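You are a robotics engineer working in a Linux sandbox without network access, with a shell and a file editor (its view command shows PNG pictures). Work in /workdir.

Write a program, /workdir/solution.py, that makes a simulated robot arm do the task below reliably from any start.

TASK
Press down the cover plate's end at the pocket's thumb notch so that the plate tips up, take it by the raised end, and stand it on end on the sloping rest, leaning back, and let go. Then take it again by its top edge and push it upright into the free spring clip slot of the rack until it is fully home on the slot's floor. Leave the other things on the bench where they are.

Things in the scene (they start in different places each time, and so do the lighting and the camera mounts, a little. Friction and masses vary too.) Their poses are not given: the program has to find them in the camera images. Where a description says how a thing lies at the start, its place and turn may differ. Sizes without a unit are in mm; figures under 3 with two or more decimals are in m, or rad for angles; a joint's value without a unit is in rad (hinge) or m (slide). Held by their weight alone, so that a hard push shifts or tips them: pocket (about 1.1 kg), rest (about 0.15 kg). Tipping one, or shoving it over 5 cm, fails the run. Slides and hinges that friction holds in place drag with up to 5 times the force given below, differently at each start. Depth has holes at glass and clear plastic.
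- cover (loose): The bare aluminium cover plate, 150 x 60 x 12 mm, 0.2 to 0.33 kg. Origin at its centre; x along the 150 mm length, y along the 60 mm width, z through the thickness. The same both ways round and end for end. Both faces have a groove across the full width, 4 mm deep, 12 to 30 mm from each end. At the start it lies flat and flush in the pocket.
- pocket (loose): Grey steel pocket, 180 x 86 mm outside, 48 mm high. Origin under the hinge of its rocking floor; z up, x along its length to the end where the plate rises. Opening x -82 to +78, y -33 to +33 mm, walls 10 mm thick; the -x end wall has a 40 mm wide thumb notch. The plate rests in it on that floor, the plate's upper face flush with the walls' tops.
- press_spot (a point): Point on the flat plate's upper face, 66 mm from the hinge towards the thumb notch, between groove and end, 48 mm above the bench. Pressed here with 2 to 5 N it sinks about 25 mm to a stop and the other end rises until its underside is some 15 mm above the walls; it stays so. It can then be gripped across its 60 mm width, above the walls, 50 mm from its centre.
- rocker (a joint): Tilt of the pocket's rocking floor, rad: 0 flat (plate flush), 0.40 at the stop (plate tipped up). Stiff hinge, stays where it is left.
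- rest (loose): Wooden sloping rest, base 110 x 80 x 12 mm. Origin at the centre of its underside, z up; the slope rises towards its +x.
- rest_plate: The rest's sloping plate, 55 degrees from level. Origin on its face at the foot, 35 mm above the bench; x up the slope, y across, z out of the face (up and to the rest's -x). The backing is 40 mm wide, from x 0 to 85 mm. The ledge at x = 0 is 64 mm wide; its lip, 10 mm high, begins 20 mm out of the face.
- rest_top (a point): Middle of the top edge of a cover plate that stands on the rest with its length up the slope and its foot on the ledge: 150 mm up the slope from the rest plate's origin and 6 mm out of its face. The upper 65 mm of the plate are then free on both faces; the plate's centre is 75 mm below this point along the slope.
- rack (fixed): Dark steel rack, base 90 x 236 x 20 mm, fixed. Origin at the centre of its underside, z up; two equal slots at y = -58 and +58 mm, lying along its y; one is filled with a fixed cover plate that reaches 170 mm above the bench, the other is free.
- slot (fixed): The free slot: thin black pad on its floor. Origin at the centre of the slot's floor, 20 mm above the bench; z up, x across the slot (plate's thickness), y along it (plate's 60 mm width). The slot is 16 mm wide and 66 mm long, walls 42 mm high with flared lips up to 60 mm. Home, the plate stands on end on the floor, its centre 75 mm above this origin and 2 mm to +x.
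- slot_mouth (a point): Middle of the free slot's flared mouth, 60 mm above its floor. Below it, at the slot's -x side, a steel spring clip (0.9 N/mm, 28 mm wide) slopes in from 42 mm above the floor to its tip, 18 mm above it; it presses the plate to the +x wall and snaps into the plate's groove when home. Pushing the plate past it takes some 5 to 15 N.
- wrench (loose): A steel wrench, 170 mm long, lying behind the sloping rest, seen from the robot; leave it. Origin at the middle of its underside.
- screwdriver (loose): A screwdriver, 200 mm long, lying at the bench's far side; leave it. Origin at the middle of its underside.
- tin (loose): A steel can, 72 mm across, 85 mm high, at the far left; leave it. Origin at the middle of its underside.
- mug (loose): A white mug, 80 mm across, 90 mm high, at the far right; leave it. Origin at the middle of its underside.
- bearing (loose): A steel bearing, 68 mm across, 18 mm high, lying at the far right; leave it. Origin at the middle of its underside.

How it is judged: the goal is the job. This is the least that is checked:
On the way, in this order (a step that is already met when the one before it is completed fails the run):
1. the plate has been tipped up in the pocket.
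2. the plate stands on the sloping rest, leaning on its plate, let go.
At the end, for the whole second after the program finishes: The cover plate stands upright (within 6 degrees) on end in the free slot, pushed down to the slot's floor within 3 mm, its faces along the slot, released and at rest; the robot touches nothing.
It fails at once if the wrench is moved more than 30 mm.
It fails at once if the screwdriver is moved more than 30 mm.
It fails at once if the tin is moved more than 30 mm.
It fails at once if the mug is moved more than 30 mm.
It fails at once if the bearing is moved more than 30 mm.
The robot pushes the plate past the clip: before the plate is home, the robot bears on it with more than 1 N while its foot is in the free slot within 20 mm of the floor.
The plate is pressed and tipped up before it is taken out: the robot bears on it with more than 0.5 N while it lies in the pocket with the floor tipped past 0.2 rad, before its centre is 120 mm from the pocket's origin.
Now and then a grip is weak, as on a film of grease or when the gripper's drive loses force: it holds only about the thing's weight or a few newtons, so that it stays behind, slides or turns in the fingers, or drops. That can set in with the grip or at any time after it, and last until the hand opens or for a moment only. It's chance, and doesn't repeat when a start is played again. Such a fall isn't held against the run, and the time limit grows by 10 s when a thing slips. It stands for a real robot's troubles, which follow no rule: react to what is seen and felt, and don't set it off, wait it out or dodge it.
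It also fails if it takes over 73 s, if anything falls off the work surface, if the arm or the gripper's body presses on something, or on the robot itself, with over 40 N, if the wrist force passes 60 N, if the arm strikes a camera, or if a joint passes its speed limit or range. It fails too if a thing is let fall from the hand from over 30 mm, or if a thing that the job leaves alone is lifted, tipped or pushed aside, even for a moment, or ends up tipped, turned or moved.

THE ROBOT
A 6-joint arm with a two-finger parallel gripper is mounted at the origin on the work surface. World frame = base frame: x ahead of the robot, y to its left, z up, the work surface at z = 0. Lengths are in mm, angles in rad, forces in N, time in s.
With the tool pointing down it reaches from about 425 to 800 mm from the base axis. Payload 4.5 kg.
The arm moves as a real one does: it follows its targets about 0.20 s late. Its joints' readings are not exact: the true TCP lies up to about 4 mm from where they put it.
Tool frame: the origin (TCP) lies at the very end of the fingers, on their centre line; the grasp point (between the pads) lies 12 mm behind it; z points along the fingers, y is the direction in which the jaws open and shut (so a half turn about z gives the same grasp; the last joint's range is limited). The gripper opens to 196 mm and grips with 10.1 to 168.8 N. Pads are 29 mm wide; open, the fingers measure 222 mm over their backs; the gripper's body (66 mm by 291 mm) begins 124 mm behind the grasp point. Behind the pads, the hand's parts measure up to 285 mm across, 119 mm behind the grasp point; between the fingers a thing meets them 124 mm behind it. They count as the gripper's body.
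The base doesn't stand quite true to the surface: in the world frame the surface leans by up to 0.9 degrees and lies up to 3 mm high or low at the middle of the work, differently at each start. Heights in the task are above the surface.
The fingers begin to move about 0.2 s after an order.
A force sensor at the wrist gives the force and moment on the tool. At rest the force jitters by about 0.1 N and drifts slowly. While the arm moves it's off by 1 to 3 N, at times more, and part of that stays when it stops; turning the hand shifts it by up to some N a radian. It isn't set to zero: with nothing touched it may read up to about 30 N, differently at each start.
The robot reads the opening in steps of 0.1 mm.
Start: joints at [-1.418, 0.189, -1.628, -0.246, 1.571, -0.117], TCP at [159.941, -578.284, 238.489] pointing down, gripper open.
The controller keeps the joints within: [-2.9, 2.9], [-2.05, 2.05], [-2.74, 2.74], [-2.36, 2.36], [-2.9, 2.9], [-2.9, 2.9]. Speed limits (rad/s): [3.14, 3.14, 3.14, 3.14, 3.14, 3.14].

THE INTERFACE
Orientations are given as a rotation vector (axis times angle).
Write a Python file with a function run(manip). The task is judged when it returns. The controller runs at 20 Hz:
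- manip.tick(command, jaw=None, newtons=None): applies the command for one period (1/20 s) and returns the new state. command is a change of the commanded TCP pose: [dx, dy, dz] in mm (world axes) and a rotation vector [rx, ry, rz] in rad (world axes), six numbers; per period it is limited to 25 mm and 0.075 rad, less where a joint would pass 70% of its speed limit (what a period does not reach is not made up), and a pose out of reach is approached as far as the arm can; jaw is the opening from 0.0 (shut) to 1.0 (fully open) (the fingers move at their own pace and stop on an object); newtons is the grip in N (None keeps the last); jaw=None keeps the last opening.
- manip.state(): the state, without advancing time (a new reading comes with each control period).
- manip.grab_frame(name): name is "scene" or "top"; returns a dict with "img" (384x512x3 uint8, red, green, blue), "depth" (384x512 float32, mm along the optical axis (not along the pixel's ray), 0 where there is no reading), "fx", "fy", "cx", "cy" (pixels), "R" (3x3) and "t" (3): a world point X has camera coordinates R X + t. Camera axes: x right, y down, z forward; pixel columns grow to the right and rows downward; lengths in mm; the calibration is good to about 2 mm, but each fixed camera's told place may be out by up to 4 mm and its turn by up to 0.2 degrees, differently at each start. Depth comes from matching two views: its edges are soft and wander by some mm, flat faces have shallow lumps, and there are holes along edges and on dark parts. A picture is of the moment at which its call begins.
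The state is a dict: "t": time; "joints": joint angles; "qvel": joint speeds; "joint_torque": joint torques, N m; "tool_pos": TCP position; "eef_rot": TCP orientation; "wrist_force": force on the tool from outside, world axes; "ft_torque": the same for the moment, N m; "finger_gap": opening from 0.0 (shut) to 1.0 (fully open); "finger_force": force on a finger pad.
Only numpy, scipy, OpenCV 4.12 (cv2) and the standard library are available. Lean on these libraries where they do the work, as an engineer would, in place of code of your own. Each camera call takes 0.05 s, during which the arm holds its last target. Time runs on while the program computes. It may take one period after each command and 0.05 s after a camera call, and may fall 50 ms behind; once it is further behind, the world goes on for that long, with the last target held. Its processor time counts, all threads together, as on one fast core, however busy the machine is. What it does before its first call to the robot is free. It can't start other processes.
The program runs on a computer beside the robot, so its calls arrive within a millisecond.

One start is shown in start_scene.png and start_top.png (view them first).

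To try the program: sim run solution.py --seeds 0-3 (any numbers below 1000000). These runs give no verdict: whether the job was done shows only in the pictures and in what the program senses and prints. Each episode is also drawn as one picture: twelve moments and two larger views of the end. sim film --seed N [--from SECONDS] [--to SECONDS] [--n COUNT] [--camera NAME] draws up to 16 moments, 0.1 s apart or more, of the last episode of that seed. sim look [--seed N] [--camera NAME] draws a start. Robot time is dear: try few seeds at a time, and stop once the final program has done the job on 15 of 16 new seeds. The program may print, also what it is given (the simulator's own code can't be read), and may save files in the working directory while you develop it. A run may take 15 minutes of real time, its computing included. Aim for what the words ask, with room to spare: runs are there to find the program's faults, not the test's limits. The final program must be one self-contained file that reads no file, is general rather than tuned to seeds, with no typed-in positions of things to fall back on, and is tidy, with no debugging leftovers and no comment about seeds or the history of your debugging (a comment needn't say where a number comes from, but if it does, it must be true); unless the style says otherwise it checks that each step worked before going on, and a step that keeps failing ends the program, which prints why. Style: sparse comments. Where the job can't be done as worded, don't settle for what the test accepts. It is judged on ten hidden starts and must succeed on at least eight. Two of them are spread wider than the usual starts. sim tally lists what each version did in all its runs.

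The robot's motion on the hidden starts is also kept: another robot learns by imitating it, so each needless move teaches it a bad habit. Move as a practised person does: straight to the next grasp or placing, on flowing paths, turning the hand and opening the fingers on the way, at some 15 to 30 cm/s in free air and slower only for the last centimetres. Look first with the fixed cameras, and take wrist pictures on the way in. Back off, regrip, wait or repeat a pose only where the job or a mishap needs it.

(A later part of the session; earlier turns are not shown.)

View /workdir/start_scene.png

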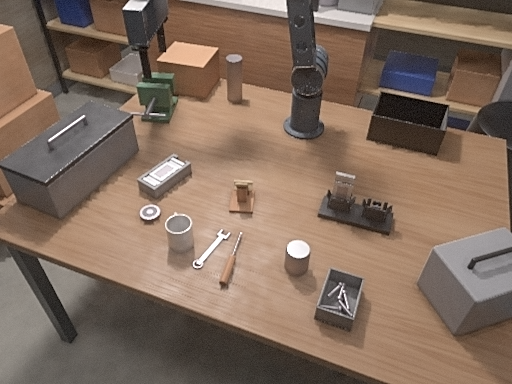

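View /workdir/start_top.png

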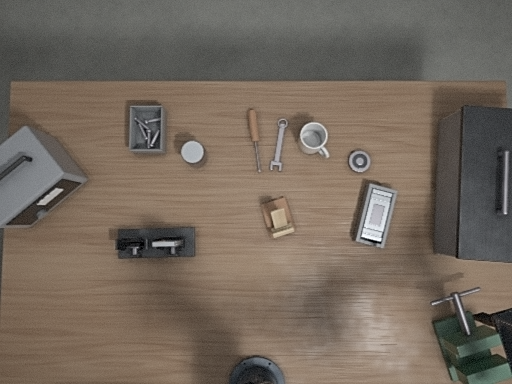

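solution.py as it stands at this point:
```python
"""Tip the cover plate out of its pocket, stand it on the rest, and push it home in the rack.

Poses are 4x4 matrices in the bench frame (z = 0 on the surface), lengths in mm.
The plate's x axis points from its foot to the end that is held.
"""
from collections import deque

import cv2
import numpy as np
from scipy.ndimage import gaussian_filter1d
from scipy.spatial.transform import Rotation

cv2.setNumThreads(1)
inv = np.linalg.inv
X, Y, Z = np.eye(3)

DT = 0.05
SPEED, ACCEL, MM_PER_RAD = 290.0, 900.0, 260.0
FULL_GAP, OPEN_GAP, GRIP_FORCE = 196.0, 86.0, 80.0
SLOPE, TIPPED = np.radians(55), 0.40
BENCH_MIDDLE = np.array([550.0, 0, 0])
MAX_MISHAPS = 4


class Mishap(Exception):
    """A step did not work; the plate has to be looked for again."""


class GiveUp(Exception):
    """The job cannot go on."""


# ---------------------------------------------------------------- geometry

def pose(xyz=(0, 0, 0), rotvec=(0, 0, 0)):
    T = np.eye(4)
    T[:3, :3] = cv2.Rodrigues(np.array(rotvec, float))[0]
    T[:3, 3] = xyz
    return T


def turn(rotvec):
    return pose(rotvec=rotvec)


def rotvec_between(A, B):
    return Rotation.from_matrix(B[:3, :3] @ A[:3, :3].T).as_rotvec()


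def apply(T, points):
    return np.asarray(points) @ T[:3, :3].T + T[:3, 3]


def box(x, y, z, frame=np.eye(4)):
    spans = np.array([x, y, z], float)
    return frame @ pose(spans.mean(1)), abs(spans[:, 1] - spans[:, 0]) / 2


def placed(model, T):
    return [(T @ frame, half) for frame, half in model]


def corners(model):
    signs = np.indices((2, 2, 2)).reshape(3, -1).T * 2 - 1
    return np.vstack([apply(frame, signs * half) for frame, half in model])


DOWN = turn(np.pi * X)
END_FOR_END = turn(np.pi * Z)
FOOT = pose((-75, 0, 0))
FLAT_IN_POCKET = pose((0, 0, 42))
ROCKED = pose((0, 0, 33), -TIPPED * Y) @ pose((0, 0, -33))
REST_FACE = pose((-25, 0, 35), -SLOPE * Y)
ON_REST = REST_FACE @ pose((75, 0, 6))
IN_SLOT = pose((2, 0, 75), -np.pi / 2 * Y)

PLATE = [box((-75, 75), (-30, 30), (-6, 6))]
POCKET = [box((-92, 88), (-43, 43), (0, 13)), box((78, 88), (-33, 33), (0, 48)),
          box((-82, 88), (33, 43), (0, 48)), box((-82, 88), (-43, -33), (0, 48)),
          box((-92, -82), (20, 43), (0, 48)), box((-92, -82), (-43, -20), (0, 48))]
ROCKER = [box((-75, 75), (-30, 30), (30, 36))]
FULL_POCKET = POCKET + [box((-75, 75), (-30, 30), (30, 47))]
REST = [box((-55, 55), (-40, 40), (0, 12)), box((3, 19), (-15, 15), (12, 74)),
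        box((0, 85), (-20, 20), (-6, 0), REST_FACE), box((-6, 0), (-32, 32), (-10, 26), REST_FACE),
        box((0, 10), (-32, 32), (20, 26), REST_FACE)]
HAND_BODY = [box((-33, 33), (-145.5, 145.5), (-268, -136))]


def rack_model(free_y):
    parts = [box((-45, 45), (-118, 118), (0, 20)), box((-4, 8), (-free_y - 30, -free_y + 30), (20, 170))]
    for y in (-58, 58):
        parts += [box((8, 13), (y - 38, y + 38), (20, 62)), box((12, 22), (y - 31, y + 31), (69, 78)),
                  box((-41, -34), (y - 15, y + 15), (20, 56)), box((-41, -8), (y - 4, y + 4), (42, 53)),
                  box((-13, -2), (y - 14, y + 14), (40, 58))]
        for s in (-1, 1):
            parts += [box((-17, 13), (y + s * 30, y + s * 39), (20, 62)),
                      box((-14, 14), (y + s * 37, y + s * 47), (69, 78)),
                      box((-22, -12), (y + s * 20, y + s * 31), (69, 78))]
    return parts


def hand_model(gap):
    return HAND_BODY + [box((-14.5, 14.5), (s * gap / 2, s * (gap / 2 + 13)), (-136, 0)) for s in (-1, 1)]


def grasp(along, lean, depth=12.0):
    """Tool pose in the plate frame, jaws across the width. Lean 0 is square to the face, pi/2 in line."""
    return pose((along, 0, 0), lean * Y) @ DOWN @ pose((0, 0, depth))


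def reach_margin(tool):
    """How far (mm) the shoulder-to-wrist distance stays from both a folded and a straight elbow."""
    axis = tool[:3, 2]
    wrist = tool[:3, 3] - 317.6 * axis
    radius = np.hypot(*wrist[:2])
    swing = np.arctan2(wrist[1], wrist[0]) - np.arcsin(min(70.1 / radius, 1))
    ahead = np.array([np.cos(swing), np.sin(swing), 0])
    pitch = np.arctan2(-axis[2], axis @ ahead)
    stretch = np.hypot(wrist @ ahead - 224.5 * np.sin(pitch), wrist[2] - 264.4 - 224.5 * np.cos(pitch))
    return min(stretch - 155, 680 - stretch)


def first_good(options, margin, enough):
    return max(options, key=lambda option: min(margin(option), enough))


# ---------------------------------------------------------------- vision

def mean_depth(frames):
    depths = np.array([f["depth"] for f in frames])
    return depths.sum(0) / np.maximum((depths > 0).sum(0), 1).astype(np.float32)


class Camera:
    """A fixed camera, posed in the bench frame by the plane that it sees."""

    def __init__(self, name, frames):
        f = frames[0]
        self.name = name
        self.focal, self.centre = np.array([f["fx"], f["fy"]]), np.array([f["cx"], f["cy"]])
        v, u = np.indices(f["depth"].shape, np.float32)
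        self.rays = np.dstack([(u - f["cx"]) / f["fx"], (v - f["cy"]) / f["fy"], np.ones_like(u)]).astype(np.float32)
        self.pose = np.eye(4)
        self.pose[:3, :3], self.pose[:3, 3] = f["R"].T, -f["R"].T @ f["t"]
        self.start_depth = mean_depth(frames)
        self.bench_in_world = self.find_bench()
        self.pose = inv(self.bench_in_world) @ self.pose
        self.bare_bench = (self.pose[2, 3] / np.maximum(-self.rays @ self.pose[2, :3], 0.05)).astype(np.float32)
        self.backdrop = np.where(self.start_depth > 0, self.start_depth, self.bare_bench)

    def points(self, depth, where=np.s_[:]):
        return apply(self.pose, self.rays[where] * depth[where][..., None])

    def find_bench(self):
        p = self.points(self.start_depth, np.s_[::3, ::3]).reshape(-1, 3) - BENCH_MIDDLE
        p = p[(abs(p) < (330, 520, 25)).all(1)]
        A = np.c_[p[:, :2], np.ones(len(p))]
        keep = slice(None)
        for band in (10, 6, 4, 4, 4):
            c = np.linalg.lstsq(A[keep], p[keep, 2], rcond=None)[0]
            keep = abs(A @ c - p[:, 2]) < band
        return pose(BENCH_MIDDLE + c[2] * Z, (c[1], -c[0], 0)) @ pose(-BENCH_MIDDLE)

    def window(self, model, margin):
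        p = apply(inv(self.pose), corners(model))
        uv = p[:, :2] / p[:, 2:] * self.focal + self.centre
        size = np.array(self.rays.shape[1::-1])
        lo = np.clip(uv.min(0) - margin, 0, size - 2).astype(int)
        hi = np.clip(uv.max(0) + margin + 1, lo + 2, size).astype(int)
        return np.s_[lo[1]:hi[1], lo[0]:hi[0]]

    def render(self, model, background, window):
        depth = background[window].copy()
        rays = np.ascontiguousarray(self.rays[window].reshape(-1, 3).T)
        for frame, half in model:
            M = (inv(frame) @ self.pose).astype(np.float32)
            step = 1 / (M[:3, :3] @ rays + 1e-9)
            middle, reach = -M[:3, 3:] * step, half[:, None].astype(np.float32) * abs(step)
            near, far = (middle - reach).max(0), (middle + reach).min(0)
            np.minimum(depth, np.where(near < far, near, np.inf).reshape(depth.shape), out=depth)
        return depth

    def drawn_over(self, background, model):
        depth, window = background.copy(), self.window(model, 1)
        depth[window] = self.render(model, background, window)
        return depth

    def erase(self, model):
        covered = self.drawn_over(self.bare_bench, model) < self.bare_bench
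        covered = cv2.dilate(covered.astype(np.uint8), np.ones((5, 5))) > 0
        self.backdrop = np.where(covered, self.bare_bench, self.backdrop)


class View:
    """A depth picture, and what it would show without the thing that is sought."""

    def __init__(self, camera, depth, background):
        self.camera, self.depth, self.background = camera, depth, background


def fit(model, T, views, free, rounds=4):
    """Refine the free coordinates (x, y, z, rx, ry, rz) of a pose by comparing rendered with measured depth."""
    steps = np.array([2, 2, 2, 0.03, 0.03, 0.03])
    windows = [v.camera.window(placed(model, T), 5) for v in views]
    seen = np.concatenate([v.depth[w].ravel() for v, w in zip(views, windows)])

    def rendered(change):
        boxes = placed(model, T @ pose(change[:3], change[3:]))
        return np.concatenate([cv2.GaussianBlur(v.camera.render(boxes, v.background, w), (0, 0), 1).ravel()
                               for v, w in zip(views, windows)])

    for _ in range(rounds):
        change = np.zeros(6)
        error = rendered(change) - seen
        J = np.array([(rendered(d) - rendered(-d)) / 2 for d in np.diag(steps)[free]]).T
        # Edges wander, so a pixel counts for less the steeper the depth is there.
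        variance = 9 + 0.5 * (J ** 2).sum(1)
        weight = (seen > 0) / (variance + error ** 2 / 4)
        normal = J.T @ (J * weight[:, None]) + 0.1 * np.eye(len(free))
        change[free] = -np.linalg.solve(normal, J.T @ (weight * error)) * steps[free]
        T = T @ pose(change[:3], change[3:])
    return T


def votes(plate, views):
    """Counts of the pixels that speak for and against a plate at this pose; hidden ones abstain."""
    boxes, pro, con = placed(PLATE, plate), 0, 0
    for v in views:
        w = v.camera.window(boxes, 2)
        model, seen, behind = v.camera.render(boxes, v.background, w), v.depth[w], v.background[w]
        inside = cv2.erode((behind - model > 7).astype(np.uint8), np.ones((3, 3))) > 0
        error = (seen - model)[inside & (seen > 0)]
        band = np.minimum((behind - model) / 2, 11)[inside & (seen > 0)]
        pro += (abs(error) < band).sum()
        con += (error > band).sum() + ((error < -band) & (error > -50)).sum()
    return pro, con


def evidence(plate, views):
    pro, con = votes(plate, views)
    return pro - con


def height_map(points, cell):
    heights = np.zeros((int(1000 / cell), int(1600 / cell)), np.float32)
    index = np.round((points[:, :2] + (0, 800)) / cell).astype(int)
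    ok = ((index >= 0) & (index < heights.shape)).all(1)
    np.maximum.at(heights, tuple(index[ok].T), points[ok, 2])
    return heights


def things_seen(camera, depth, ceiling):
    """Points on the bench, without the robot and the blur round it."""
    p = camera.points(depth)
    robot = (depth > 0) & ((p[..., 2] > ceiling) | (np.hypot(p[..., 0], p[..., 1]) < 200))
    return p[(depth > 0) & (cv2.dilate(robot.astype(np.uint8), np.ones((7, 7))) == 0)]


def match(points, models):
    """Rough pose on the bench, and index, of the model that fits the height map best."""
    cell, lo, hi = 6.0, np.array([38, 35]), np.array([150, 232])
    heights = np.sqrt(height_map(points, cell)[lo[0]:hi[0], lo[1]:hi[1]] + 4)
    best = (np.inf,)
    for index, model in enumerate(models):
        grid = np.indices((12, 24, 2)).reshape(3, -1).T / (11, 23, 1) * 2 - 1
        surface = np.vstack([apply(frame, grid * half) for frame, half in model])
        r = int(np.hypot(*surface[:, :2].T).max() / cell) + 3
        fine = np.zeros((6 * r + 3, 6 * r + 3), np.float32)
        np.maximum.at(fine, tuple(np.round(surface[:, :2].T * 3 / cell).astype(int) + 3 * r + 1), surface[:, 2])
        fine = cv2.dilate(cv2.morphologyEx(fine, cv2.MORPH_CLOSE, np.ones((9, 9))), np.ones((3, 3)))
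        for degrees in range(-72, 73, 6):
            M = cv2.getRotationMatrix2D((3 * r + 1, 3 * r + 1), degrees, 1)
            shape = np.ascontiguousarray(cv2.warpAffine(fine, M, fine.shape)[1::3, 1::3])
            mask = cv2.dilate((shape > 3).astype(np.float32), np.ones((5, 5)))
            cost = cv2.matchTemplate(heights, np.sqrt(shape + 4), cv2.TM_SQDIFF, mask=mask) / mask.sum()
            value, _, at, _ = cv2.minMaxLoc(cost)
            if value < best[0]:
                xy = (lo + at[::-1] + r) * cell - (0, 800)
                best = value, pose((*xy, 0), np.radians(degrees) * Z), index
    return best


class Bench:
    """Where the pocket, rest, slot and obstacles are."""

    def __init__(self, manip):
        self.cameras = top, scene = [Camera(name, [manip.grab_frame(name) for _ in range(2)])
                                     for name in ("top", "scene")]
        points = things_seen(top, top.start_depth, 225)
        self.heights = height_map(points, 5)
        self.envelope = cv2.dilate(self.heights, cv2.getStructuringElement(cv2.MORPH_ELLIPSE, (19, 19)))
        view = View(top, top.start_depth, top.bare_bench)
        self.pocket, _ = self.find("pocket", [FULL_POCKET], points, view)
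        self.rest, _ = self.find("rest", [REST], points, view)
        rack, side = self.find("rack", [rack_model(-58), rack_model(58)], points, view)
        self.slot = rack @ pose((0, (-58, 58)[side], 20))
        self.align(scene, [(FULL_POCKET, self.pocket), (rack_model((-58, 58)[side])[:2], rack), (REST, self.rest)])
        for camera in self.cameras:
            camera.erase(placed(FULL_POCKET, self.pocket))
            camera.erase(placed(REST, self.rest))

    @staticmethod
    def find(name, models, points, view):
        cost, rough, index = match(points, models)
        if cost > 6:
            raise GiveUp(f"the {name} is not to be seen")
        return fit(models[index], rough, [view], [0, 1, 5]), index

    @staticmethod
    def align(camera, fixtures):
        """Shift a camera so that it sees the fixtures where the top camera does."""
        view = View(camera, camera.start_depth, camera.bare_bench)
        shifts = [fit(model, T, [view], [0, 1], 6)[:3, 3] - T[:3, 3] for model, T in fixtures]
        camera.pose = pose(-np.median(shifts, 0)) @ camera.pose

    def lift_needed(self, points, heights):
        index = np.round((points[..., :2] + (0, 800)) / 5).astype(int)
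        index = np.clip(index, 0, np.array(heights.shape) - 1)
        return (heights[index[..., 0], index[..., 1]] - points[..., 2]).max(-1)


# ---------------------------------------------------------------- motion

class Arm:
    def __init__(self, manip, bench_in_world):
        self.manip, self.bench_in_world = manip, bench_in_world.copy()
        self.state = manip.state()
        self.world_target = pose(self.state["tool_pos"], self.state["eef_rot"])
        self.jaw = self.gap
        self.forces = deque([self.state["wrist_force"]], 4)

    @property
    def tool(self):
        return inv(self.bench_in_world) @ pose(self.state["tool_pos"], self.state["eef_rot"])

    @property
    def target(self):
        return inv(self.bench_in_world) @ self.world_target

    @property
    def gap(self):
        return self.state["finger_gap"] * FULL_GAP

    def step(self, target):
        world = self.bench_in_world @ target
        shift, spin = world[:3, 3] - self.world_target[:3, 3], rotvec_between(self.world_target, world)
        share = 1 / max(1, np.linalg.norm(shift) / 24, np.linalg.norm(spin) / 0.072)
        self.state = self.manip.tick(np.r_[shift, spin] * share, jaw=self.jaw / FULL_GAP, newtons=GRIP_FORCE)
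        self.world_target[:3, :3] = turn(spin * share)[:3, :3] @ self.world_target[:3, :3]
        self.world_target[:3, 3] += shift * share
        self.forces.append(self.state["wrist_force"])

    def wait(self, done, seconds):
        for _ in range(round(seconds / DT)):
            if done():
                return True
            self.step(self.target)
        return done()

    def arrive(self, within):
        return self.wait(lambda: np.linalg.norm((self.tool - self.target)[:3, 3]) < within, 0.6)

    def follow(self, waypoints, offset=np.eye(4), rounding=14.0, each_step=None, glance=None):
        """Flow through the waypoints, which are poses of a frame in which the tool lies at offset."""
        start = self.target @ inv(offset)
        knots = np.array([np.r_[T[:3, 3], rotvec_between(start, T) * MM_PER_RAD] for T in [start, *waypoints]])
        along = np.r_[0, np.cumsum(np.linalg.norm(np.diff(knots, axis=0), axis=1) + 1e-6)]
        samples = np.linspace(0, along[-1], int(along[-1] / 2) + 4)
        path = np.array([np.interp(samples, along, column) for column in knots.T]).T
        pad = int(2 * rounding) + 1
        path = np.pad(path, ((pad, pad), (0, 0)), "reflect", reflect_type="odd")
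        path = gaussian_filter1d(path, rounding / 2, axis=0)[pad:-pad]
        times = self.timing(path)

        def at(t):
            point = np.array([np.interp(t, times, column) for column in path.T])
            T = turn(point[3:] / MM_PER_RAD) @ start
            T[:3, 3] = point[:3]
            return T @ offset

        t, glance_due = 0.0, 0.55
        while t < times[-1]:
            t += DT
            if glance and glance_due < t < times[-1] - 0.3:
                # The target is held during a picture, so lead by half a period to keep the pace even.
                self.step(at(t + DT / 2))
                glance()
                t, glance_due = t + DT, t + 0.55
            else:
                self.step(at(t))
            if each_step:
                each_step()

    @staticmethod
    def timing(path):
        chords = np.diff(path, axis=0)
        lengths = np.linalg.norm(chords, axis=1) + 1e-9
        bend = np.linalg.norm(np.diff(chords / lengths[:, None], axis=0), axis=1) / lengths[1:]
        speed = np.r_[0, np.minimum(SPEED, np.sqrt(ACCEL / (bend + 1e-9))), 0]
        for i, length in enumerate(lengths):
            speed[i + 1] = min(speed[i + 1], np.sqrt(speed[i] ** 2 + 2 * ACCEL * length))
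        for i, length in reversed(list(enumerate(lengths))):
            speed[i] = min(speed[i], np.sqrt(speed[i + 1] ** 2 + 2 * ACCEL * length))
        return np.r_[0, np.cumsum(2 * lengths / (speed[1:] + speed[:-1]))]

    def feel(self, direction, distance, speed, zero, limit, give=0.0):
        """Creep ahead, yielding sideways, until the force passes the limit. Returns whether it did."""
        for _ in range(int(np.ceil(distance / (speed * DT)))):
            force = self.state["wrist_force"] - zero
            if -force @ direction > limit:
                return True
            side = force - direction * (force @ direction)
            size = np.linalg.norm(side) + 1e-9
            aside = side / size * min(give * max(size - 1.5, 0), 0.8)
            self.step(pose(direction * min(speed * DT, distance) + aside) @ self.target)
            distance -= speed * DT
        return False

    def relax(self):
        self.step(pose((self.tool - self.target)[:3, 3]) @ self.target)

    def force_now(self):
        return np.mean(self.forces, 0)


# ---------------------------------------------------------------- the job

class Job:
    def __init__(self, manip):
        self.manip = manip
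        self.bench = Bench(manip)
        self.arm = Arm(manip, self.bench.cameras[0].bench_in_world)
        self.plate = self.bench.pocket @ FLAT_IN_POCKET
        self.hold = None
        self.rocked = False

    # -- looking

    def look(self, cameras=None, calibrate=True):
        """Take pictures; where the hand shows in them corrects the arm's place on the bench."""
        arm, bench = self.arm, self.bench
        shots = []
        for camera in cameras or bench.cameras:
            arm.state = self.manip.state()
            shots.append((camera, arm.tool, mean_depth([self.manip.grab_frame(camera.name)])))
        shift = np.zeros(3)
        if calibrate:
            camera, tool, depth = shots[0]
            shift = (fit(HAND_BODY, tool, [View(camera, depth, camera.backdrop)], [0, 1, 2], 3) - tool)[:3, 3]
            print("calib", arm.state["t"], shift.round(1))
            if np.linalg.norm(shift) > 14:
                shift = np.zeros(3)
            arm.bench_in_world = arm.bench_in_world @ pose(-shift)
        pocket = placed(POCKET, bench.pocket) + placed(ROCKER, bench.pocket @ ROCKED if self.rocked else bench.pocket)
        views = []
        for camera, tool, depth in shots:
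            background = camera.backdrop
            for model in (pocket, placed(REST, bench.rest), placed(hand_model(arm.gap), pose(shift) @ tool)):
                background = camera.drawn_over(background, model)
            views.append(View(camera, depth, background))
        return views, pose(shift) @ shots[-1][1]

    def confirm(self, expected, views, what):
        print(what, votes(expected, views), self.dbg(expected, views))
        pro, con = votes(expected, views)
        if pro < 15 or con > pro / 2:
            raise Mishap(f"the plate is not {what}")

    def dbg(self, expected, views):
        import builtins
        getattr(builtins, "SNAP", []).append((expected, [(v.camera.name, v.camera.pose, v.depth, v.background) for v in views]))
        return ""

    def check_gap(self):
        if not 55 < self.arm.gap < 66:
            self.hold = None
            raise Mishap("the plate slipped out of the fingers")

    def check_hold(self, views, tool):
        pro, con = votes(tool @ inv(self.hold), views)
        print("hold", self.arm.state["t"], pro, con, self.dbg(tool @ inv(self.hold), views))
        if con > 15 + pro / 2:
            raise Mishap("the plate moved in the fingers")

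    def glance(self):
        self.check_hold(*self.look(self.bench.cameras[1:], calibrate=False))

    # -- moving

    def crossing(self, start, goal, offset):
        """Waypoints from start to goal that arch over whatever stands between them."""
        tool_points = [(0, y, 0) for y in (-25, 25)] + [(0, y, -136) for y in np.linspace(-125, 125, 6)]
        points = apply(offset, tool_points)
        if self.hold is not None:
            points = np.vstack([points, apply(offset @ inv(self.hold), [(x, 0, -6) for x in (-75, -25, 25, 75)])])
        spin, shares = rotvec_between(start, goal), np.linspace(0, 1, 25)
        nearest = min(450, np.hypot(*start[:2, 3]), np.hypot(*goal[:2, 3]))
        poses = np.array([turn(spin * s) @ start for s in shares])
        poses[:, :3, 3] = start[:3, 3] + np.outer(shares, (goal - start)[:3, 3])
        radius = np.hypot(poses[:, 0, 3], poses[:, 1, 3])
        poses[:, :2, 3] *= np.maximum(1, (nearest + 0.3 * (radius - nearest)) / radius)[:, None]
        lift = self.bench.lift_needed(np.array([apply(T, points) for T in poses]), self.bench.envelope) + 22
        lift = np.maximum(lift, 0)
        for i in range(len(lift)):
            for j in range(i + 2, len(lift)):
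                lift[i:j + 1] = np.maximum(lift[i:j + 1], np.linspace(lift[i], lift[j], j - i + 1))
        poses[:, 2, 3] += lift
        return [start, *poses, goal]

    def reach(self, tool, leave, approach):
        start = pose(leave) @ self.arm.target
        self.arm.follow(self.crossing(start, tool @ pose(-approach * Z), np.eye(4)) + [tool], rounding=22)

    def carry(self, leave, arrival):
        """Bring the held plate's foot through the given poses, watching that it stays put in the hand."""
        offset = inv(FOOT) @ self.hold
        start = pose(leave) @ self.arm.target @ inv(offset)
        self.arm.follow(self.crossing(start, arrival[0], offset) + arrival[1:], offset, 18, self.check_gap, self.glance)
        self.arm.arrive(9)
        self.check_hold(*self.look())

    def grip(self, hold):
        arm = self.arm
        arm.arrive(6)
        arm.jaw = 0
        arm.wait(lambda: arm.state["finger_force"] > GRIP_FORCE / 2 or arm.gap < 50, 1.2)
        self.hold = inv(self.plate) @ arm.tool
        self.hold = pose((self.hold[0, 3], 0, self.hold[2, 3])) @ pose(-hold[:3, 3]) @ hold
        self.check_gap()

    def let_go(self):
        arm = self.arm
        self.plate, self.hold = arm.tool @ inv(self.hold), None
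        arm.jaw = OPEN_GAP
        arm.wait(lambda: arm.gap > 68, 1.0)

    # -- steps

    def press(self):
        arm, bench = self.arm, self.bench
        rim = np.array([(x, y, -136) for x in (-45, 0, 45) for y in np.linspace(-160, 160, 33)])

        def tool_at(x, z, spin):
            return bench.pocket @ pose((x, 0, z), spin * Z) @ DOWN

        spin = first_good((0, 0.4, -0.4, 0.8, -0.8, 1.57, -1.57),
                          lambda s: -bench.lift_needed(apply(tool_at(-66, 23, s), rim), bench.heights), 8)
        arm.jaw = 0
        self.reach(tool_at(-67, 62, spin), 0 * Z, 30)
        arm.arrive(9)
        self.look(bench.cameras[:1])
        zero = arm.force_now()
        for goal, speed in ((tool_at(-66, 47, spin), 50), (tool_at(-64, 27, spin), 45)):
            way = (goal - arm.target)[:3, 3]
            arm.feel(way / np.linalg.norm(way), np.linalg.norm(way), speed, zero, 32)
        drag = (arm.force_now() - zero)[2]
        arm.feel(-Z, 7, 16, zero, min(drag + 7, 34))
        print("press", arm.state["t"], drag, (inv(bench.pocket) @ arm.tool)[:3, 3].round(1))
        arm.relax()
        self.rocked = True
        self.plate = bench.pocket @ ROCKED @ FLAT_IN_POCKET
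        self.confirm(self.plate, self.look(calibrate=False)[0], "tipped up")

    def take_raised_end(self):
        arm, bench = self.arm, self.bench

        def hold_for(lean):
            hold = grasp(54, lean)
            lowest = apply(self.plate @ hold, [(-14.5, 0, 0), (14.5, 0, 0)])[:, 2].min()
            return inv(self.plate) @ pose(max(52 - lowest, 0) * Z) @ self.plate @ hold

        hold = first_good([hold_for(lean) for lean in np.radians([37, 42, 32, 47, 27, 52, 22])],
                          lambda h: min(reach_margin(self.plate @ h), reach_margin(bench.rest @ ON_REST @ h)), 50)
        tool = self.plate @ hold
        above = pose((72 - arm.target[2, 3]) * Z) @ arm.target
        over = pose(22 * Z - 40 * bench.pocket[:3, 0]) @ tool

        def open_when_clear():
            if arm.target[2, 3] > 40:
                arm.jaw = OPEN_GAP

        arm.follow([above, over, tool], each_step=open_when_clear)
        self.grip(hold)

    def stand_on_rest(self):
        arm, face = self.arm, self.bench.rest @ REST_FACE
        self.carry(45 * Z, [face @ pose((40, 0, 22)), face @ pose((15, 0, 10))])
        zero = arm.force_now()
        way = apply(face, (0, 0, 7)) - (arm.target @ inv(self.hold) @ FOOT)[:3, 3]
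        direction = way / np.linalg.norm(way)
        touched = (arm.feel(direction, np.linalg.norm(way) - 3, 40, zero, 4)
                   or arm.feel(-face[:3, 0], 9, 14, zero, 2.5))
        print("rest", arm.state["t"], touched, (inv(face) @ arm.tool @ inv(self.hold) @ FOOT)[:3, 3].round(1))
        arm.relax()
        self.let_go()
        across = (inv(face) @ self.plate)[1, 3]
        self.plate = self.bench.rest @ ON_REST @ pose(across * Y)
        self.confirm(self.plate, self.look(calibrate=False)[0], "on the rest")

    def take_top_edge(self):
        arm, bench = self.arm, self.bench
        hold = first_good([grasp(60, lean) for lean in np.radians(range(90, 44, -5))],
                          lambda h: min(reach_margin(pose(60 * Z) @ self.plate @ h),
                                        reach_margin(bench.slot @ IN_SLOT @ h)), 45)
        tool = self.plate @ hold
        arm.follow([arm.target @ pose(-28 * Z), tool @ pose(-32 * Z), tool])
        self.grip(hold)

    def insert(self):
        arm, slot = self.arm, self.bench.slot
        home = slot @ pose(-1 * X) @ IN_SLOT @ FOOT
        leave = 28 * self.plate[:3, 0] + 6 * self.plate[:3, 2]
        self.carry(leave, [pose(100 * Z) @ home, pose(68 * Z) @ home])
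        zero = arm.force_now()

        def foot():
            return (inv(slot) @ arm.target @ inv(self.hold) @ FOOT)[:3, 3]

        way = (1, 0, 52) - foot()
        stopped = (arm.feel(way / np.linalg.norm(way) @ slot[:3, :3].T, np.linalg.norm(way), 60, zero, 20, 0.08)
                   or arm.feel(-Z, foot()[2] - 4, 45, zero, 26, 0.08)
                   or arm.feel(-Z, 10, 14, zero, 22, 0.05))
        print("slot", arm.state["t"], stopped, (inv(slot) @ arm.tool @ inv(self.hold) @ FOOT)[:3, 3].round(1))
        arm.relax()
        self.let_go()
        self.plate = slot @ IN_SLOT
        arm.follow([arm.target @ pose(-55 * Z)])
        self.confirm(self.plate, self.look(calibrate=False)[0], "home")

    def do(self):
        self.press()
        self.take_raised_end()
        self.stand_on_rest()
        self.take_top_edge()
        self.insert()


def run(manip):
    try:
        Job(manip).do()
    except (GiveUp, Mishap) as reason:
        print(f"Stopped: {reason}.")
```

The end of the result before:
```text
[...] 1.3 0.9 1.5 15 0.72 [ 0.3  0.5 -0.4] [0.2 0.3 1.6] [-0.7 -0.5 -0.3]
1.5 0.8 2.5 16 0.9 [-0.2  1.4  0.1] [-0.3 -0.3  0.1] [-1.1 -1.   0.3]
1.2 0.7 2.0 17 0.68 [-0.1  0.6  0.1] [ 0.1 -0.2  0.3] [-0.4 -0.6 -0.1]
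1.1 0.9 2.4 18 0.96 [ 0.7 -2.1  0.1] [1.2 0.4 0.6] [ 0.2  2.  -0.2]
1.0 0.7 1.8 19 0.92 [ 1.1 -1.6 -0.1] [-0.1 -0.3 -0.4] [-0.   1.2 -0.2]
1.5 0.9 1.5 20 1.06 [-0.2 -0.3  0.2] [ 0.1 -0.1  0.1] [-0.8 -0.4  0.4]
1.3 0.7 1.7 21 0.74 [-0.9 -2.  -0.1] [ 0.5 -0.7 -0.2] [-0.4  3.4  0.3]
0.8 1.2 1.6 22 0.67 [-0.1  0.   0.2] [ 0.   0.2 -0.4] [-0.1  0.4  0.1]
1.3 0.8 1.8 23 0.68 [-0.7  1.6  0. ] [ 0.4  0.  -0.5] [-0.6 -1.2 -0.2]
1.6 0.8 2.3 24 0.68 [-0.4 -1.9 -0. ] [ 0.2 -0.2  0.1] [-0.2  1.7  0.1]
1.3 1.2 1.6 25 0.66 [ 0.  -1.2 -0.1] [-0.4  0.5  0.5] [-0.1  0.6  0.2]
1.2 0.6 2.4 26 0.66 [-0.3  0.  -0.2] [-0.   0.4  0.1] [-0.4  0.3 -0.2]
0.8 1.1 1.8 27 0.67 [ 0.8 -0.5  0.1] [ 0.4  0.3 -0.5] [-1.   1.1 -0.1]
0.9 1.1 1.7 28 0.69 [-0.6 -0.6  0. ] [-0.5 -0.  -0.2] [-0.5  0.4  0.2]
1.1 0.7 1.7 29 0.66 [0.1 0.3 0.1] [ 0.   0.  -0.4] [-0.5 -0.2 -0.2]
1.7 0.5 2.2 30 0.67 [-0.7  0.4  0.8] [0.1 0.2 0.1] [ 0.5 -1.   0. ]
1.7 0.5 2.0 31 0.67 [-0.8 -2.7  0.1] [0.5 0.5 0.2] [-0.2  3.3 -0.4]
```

```bash
cd /workdir; python3 - <<'E'
s=open('solution.py').read()
s=s.replace("""        for camera in self.cameras:
            camera.erase""","""        self.rest = fit(REST, self.rest, [View(c, c.start_depth, c.bare_bench) for c in self.cameras], [0, 1, 5])
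        for camera in self.cameras:
            camera.erase""")
open('solution.py','w').write(s)
E
cat > dev.py <<'E'
import pickle, builtins, numpy as np, traceback
np.set_printoptions(suppress=True,precision=1,linewidth=170)
class P:
    def __init__(s,m): s.m=m; s.log=[]; s.key=None
    def state(s): return s.m.state()
    def grab_frame(s,n):
        f=s.m.grab_frame(n)
        if s.key is None: s.key="%08d"%(int(abs(f['t'][0])*1e4)%10**8)
        return f
    def tick(s,c,jaw=None,newtons=None):
        st=s.m.tick(c,jaw=jaw,newtons=newtons); s.log.append((st,np.array(c),jaw)); return st
G={}; exec(compile(open('/workdir/solution.py').read(),'solution.py','exec'),G)
def run(m):
    builtins.SNAP=[]; p=P(m)
    try: G['run'](p)
    except Exception: print(traceback.format_exc())
    print('KEY',p.key); pickle.dump((p.log,builtins.SNAP),open(f'/workdir/data/log_{p.key}.pk','wb'))
E
cat > r.sh <<'E'
sim run ${2:-dev.py} --seeds $1 > o.txt; grep -v drawn o.txt | sed 's/peaks (.*limit)//'
grep -E "^seed [0-9]+:|KEY" o.txt | paste - - | grep KEY | awk '{sub(":","",$2); print "mv data/log_"$NF".pk data/L"$2".pk"}' | sh
E
sh r.sh 3; tail -2 o.txt
```

```text
seed 3: ran (8.54 s, 0.19 s of it while the program computed)
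  : {'wrist_N': 5.75, 'joint_speed': 0.39}
  printed:
    calib 2.8917 [-1.  -3.1  2.1]
    press 4.1917 3.881234586139362 [-63.9  -0.5  23.8]
    tipped up (np.int64(646), np.int64(88)) 
    hold 6.6417 78 50 
    hold 7.1917 13 61 
    Stopped: the plate moved in the fingers.
    KEY 00093086
1 run
seed 3 drawn, picture: /workdir/pics/film_34_3.png
1 run
```

View /workdir/pics/film_34_3.png

```bash
cd /workdir; cat > lg.py <<'E'
import pickle,sys,numpy as np
np.set_printoptions(suppress=True,precision=1,linewidth=170,floatmode='fixed',sign=' ')
log,snap=pickle.load(open(f'data/L{sys.argv[1]}.pk','rb'))
c=log[0][0]['tool_pos'].copy(); f0=log[0][0]['wrist_force']
for s,d,j in log:
    c+=d[:3]
    if float(sys.argv[2])<=s['t']<=float(sys.argv[3]): print('%.2f'%s['t'],s['tool_pos'],c-s['tool_pos'],s['wrist_force']-f0,'%.1f %.0f'%(s['finger_gap']*196,s['finger_force']),(s['ft_torque']*100).round())
E
python3 lg.py 3 2.6 7.5
cat > sn.py <<'E'
import pickle,sys
from solution import *
np.set_printoptions(suppress=True,precision=1,linewidth=170)
log,snap=pickle.load(open(f'data/L{sys.argv[1]}.pk','rb'))
s,fr=pickle.load(open(f'data/s3.pkl','rb')); cams={n:Camera(n,fr[n]) for n in fr}
cols=[]
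for T,vs in snap:
    views=[]; col=np.zeros((2*150,300,3),np.uint8)
    for n,P,d,bg in vs:
        c=cams[n]; c.pose=P; views.append(View(c,d,bg)); w=c.window(placed(PLATE,T),1)
        cy,cx=(w[0].start+w[0].stop)//2,(w[1].start+w[1].stop)//2; w=np.s_[max(cy-37,0):cy+38,max(cx-37,0):cx+38]
        m=c.render(placed(PLATE,T),bg,w)
        for k,r in enumerate(((bg[w]-d[w])*1.0,(m-d[w])*4)):
            im=cv2.applyColorMap(np.clip(r+128,0,255).astype(np.uint8),cv2.COLORMAP_JET); im[d[w]==0]=0
            im=cv2.resize(im,None,fx=2,fy=2,interpolation=0); y=150*(n=='scene'); col[y:y+im.shape[0],k*150:k*150+im.shape[1]]=im
    F=fit(PLATE,T,views,[0,1,2,3,4,5],8); D=inv(T)@F
    print(votes(T,views),votes(F,views),D[:3,3],np.degrees(Rotation.from_matrix(D[:3,:3]).as_rotvec())); cols.append(col)
while len(cols)%4: cols.append(cols[0]*0)
cv2.imwrite('pics/a.png',cv2.resize(np.vstack([np.hstack(cols[i:i+4]) for i in range(0,len(cols),4)]),None,fx=1.4,fy=1.4,interpolation=0))
E
python3 sn.py 3
```

View /workdir/pics/a.png

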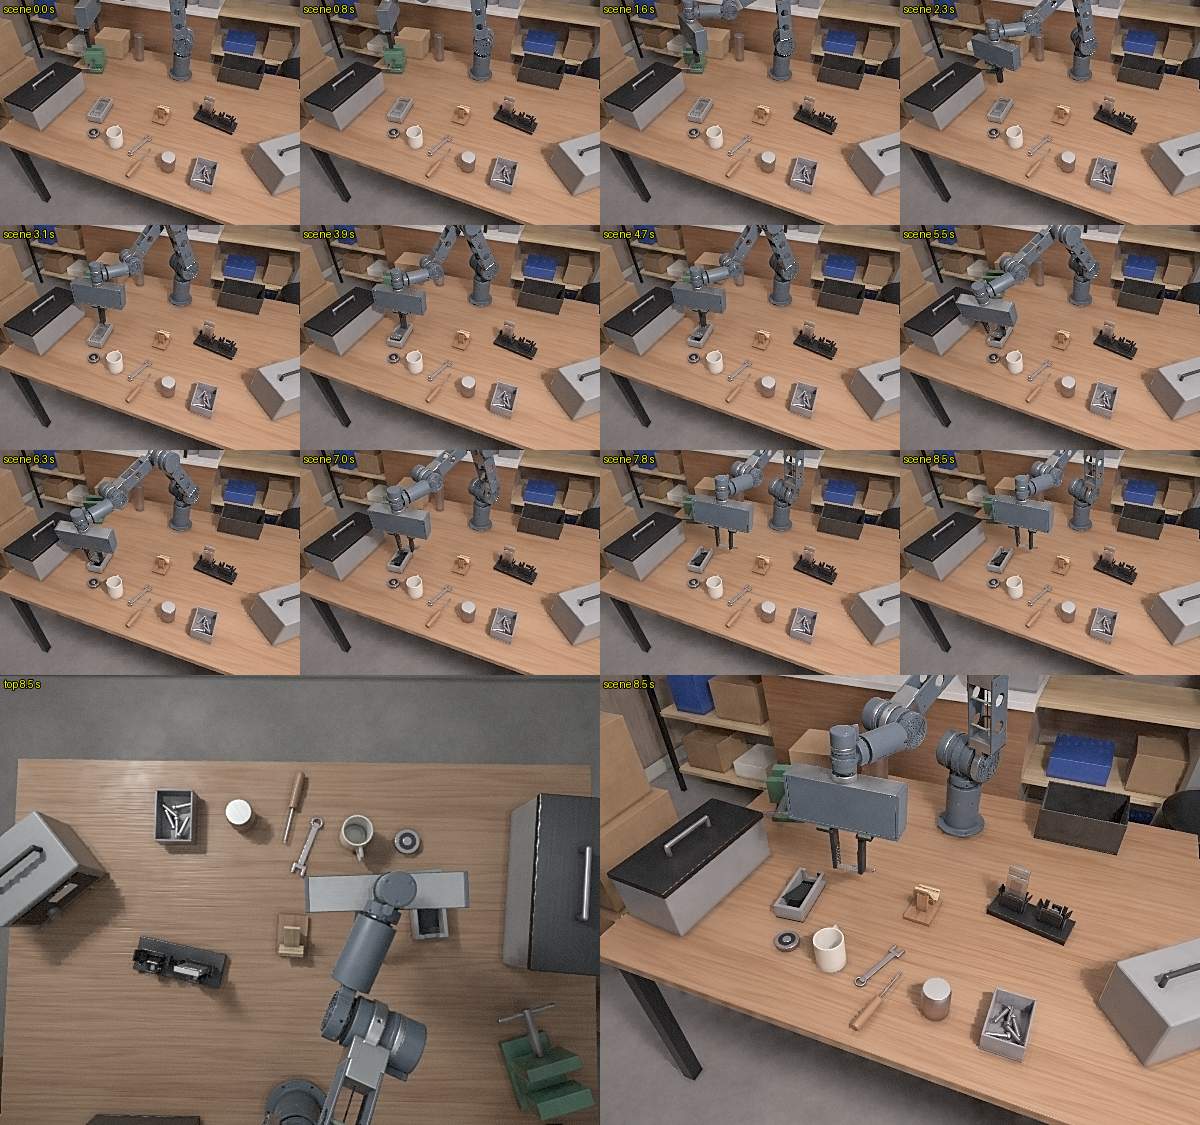

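```text
2.64 [ 474.1 -358.3   89.2] [ 12.9   9.5 -24.9] [ 1.5  1.4 -1.4] 0.4 0 [  9.0 -14.0   2.0]
2.69 [ 478.6 -355.6   83.6] [  9.0   7.3 -23.5] [ 1.0  0.2 -0.9] 0.4 0 [  6.0 -16.0   2.0]
2.74 [ 481.8 -353.4   77.7] [  6.0   5.2 -19.3] [ 0.4  0.5 -0.4] 0.4 0 [  7.0 -12.0   1.0]
2.79 [ 483.9 -351.6   72.2] [  4.0   3.5 -14.4] [-0.2 -0.5 -1.3] 0.4 0 [  6.0 -10.0   1.0]
2.84 [ 485.3 -350.4   67.7] [  2.6   2.3 -10.0] [-0.4  0.2 -1.2] 0.4 0 [ 4.0 -7.0  1.0]
2.89 [ 486.2 -349.7   64.5] [ 1.7  1.5 -6.8] [-1.3 -0.0 -1.7] 0.4 0 [ 3.0 -5.0  0.0]
2.99 [ 487.3 -349.1   61.1] [ 0.9  1.4 -5.8] [-1.2 -0.1 -0.8] 0.4 0 [ 2.0 -3.0  0.0]
3.04 [ 487.7 -349.0   60.1] [ 0.9  1.8 -7.3] [-1.3 -0.8 -0.2] 0.4 0 [-1.0 -2.0  1.0]
3.09 [ 488.0 -348.9   58.9] [ 0.8  2.2 -8.4] [-2.1 -0.3  0.1] 0.4 0 [-1.0 -2.0 -1.0]
3.14 [ 488.3 -348.6   57.2] [ 0.9  2.3 -9.2] [-1.6 -0.3 -0.0] 0.4 0 [-1.0 -2.0  1.0]
3.19 [ 488.5 -348.2   55.1] [ 0.9  2.4 -9.6] [-1.5 -0.3 -0.5] 0.4 0 [-0.0 -2.0 -0.0]
3.24 [ 488.8 -347.7   52.9] [ 1.0  2.3 -9.8] [-1.0 -0.9 -0.4] 0.4 0 [ 0.0 -1.0  1.0]
3.29 [ 489.1 -347.2   50.6] [ 1.0  2.3 -9.9] [-1.3 -0.6 -0.5] 0.4 0 [-1.0 -1.0  1.0]
3.34 [ 489.3 -346.7   48.2] [ 1.0  1.8 -9.7] [-1.5 -0.9 -0.8] 0.4 0 [-1.0 -1.0 -0.0]
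3.39 [ 489.6 -346.3   45.8] [ 1.0  1.4 -9.5] [-1.7 -0.7 -0.5] 0.4 0 [ 1.0 -2.0  0.0]
3.44 [ 489.9 -345.9   43.4] [ 0.9  1.1 -9.4] [-1.9 -0.2 -0.1] 0.4 0 [ 1.0 -2.0  1.0]
3.49 [ 490.2 -345.7   41.1] [ 0.9  0.9 -9.3] [-1.2 -0.4 -0.0] 0.4 0 [ 0.0 -2.0  1.0]
3.54 [ 490.5 -345.6   38.9] [ 0.8  0.9 -9.4] [-3.0  0.4  2.4] 0.4 1 [  1.0  36.0   1.0]
3.59 [ 490.9 -345.7   36.8] [ 0.8  0.9 -9.5] [-2.9 -0.3  2.8] 0.4 1 [  0.0  42.0   2.0]
3.64 [ 491.1 -345.6   34.6] [ 0.8  0.9 -9.5] [-2.8 -0.7  2.7] 0.4 1 [-3.0 49.0  1.0]
3.69 [ 491.3 -345.5   32.3] [ 0.8  0.8 -9.5] [-3.2 -0.2  2.6] 0.4 1 [-5.0 55.0  1.0]
3.74 [ 491.5 -345.4   29.9] [ 0.9  0.8 -9.2] [-3.3 -0.3  2.9] 0.4 1 [-5.0 62.0  2.0]
3.79 [ 491.7 -345.3   27.6] [ 0.7  0.7 -7.7] [-3.2 -0.2  2.2] 0.4 1 [-9.0 66.0  1.0]
3.84 [ 491.8 -345.2   25.5] [ 0.5  0.6 -6.4] [-3.6 -0.7  1.9] 0.4 1 [-14.0  68.0   1.0]
3.89 [ 491.9 -345.2   23.7] [ 0.4  0.5 -5.4] [-3.7 -0.6  1.7] 0.4 1 [-17.0  67.0   1.0]
3.94 [ 492.1 -345.1   22.3] [ 0.3  0.5 -4.8] [-3.9 -0.5  1.9] 0.4 1 [-18.0  68.0   2.0]
3.99 [ 492.2 -345.1   21.1] [ 0.2  0.5 -4.4] [-3.3 -0.9  1.6] 0.4 1 [-15.0  65.0   1.0]
4.04 [ 492.3 -345.1   20.1] [ 0.1  0.5 -4.2] [-3.1 -0.9  1.9] 0.4 1 [-12.0  60.0   2.0]
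4.09 [ 492.4 -345.1   19.2] [ 0.0  0.5 -4.1] [-3.2 -0.3  2.1] 0.4 1 [-8.0 51.0  1.0]
4.14 [ 492.5 -345.1   18.3] [-0.0  0.5 -4.0] [-2.6 -0.5  1.7] 0.4 1 [-3.0 41.0  1.0]
4.19 [ 492.5 -345.1   17.5] [-0.1  0.5 -3.8] [-2.2  0.1  1.6] 0.4 1 [  2.0  28.0   1.0]
4.24 [ 492.6 -345.1   16.8] [-0.1 -0.0  0.8] [-1.7 -0.2  1.5] 0.4 1 [  0.0  19.0   0.0]
4.39 [ 492.3 -344.8   16.2] [ 0.2 -0.3  2.7] [-2.4 -0.9  1.7] 0.4 1 [-11.0  24.0   0.0]
4.44 [ 492.1 -344.6   16.4] [ 0.4 -0.5  5.7] [-1.3 -0.2 -0.8] 0.4 0 [ 1.0 -3.0  0.0]
4.49 [ 491.9 -344.5   17.1] [ 0.5 -0.7 10.5] [-1.3  0.0 -1.1] 0.4 0 [-0.0 -1.0  1.0]
4.54 [ 491.7 -344.4   18.8] [ 0.6 -0.8 16.7] [-1.4  1.4 -2.5] 0.4 0 [11.0  6.0 -0.0]
4.59 [ 491.8 -344.4   22.1] [ 0.7 -0.7 23.2] [-1.0 -0.2 -1.8] 0.4 0 [ 1.0  1.0  0.0]
4.64 [ 492.1 -344.6   27.2] [ 1.2 -0.4 26.4] [-2.0  0.6 -1.6] 0.4 0 [ 0.0 -1.0  0.0]
4.69 [ 492.5 -344.9   33.6] [  2.6   0.1  25.7] [-1.5 -0.3 -0.5] 0.4 0 [-4.0  6.0  0.0]
4.74 [ 493.2 -345.1   40.5] [  4.8   0.6  22.6] [-1.9 -0.1 -0.7] 0.4 0 [-1.0  5.0  1.0]
4.79 [ 494.4 -345.3   47.1] [  8.4   1.4  18.6] [-2.3 -0.5 -0.1] 5.3 0 [-1.0 10.0  0.0]
4.84 [ 496.1 -345.4   52.9] [ 13.2   2.2  14.3] [-3.2  0.3 -0.6] 14.1 0 [-1.0 15.0  1.0]
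4.89 [ 498.9 -345.3   57.5] [ 18.7   3.1  10.7] [-3.2  0.9  0.3] 24.5 0 [-1.0 16.0  0.0]
4.94 [ 503.1 -345.0   61.4] [ 24.5   3.9   7.8] [-4.8  0.1 -0.1] 35.2 0 [  2.0  18.0   0.0]
4.99 [ 508.9 -344.8   64.6] [ 28.9   4.9   5.5] [-4.2 -0.5  0.5] 46.2 0 [-0.0  8.0  0.0]
5.04 [ 516.0 -344.3   66.8] [ 30.9   5.4   3.8] [-2.5 -0.3 -0.1] 57.3 0 [-0.0 -7.0  1.0]
5.09 [ 524.1 -343.6   68.4] [ 30.9   5.6   1.7] [-1.8 -1.5  0.3] 68.3 0 [  0.0 -24.0   1.0]
5.14 [ 532.6 -342.7   69.6] [29.8  5.5 -1.2] [-0.6 -0.5  0.6] 78.7 0 [  1.0 -44.0   1.0]
5.19 [ 541.1 -341.7   70.3] [30.0  5.5 -5.3] [-0.4 -0.3  1.2] 83.4 0 [  3.0 -54.0   1.0]
5.24 [ 549.4 -340.6   70.2] [31.1  5.4 -9.9] [ 0.0 -1.8  1.7] 85.2 0 [  5.0 -58.0   1.0]
5.29 [ 557.8 -339.5   69.2] [ 30.2   5.1 -12.8] [ 0.1 -0.5 -0.2] 85.6 0 [  5.0 -62.0   0.0]
5.34 [ 566.2 -338.4   67.1] [ 27.3   4.6 -13.6] [-0.4 -0.3  0.7] 85.9 0 [  5.0 -71.0   1.0]
5.39 [ 574.1 -337.2   64.3] [ 22.9   3.8 -12.7] [ 0.3 -0.0  0.5] 85.9 0 [  7.0 -76.0   1.0]
5.44 [ 580.9 -336.1   61.4] [ 17.3   2.8 -10.5] [ 0.5 -0.3  0.3] 85.9 0 [  8.0 -82.0   0.0]
5.49 [ 586.5 -335.1   58.7] [12.1  1.9 -8.0] [ 0.8 -0.3 -1.4] 85.9 0 [  9.0 -84.0   0.0]
5.54 [ 590.7 -334.4   56.5] [ 7.9  1.2 -5.8] [ 0.8 -0.1 -1.9] 86.1 0 [  9.0 -82.0   0.0]
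5.59 [ 593.6 -334.0   55.0] [ 5.0  0.8 -4.3] [-0.1 -0.0 -0.9] 86.1 0 [  9.0 -79.0   0.0]
5.64 [ 595.5 -333.9   54.0] [ 3.1  0.7 -3.3] [-0.3 -0.5 -0.6] 86.1 0 [  7.0 -75.0   1.0]
5.69 [ 596.7 -333.8   53.3] [ 1.9  0.6 -2.6] [-1.0 -0.1 -0.4] 86.1 0 [  7.0 -73.0   1.0]
5.74 [ 597.5 -333.8   52.8] [ 1.2  0.6 -2.1] [-0.9  0.1 -0.1] 86.1 0 [  7.0 -70.0   0.0]
5.79 [ 597.9 -333.8   52.5] [ 0.7  0.6 -1.8] [-1.1 -0.2 -0.4] 86.1 0 [  6.0 -70.0   1.0]
5.84 [ 598.2 -333.8   52.2] [ 0.4  0.6 -1.5] [-1.1 -0.6 -0.3] 86.1 0 [  6.0 -68.0   1.0]
5.89 [ 598.4 -333.8   52.1] [ 0.3  0.6 -1.4] [-1.2 -0.0 -0.4] 81.2 0 [  6.0 -69.0   0.0]
5.94 [ 598.5 -333.8   51.9] [ 0.1  0.6 -1.2] [-1.0 -0.1 -0.5] 72.3 0 [  6.0 -68.0   1.0]
5.99 [ 598.6 -333.7   51.8] [ 0.0  0.5 -1.1] [-0.8  0.7 -0.0] 62.0 0 [ 25.0 -79.0  -4.0]
6.04 [ 598.7 -333.6   51.8] [-0.1  0.4 -1.1] [-2.5  1.2  1.8] 59.1 80 [ 38.0 -24.0 -14.0]
6.09 [ 598.7 -333.6   51.8] [-0.1  0.4  0.4] [-2.7  1.5  2.2] 59.1 80 [ 40.0 -18.0 -16.0]
6.14 [ 598.7 -333.6   51.8] [-0.1  0.4  3.4] [-1.1  0.6 -0.2] 59.1 80 [ 23.0 -69.0  -7.0]
6.19 [ 598.6 -333.5   51.9] [-0.1  0.3  8.9] [ 0.0 -0.1 -1.5] 59.1 80 [   2.0 -105.0    6.0]
6.24 [ 598.2 -333.3   52.6] [  0.2   0.0  16.1] [-0.6 -0.4 -3.9] 59.1 80 [  -1.0 -132.0    8.0]
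6.29 [ 597.7 -333.0   54.9] [ 0.5 -0.2 24.0] [-0.4  0.6 -6.1] 59.1 80 [  18.0 -158.0    3.0]
6.34 [ 597.6 -332.9   59.4] [ 0.4 -0.0 31.5] [-0.3  0.1 -6.5] 59.1 80 [  17.0 -158.0    3.0]
6.39 [ 597.7 -333.0   66.2] [-0.0  1.0 35.4] [-0.1  0.4 -6.0] 59.1 80 [  13.0 -139.0    3.0]
6.44 [ 597.8 -333.0   74.7] [-0.6  3.2 35.4] [-0.4 -0.6 -5.0] 59.1 80 [   9.0 -122.0    2.0]
6.49 [ 597.8 -332.9   83.9] [-1.3  6.4 32.4] [-0.7 -1.1 -3.2] 59.1 80 [   3.0 -112.0    3.0]
6.54 [ 597.5 -332.4   93.0] [-2.0 10.9 28.3] [-1.3 -1.3 -2.9] 59.1 80 [  -6.0 -101.0    5.0]
6.59 [ 597.2 -330.7  101.4] [-3.1 16.7 24.5] [-0.9 -1.2 -1.5] 59.1 80 [ -8.0 -98.0   5.0]
6.64 [ 596.9 -327.7  109.1] [-5.9 29.2 22.9] [ 0.4 -1.4 -1.8] 59.1 80 [ -18.0 -110.0    8.0]
6.74 [ 594.5 -315.9  121.5] [-7.4 36.3 16.7] [ 0.3 -0.1 -2.0] 59.1 80 [  4.0 -98.0   2.0]
6.79 [ 593.0 -308.5  126.2] [-8.5 41.6 16.1] [ 0.5 -2.5 -4.2] 59.1 80 [-24.0 -97.0   9.0]
6.84 [ 591.0 -299.0  130.7] [-9.2 44.9 15.7] [-0.7 -1.5 -4.8] 59.1 80 [-11.0 -88.0   5.0]
6.89 [ 589.1 -288.2  135.3] [-9.9 46.8 15.2] [-0.4 -1.6 -4.7] 59.1 80 [ -3.0 -82.0   3.0]
6.94 [ 586.9 -276.5  139.7] [-10.5  47.9  14.8] [-0.7 -0.2 -3.3] 59.1 80 [  1.0 -74.0   1.0]
6.99 [ 584.5 -264.5  144.1] [-11.0  48.5  14.4] [ 0.8 -0.6 -4.3] 59.1 80 [  3.0 -66.0   1.0]
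7.04 [ 582.0 -252.2  148.3] [-11.3  48.9  14.1] [-0.5 -1.8 -3.5] 59.1 80 [  4.0 -59.0   1.0]
7.09 [ 579.4 -239.6  152.5] [-11.6  49.2  14.0] [ 0.5 -0.1 -2.8] 59.1 80 [  4.0 -51.0   1.0]
7.14 [ 576.7 -227.0  156.6] [-11.8  49.3  13.8] [ 0.5 -0.2 -5.1] 59.1 80 [  4.0 -44.0   1.0]
7.19 [ 573.9 -214.4  160.6] [-13.5  55.8  15.6] [-0.8 -1.6 -3.7] 59.1 80 [ -3.0 -41.0   2.0]
(np.int64(646), np.int64(88)) (np.int64(714), np.int64(62)) [ 3.2 -0.7  0. ] [2.1 2.9 1. ]
(np.int64(78), np.int64(50)) (np.int64(95), np.int64(15)) [-8.1  3.8 -1.7] [-0.8 -1.2  4. ]
(np.int64(13), np.int64(61)) (np.int64(68), np.int64(16)) [-9.8 -2.3 -3.1] [-3.   0.8 -0.5]
```

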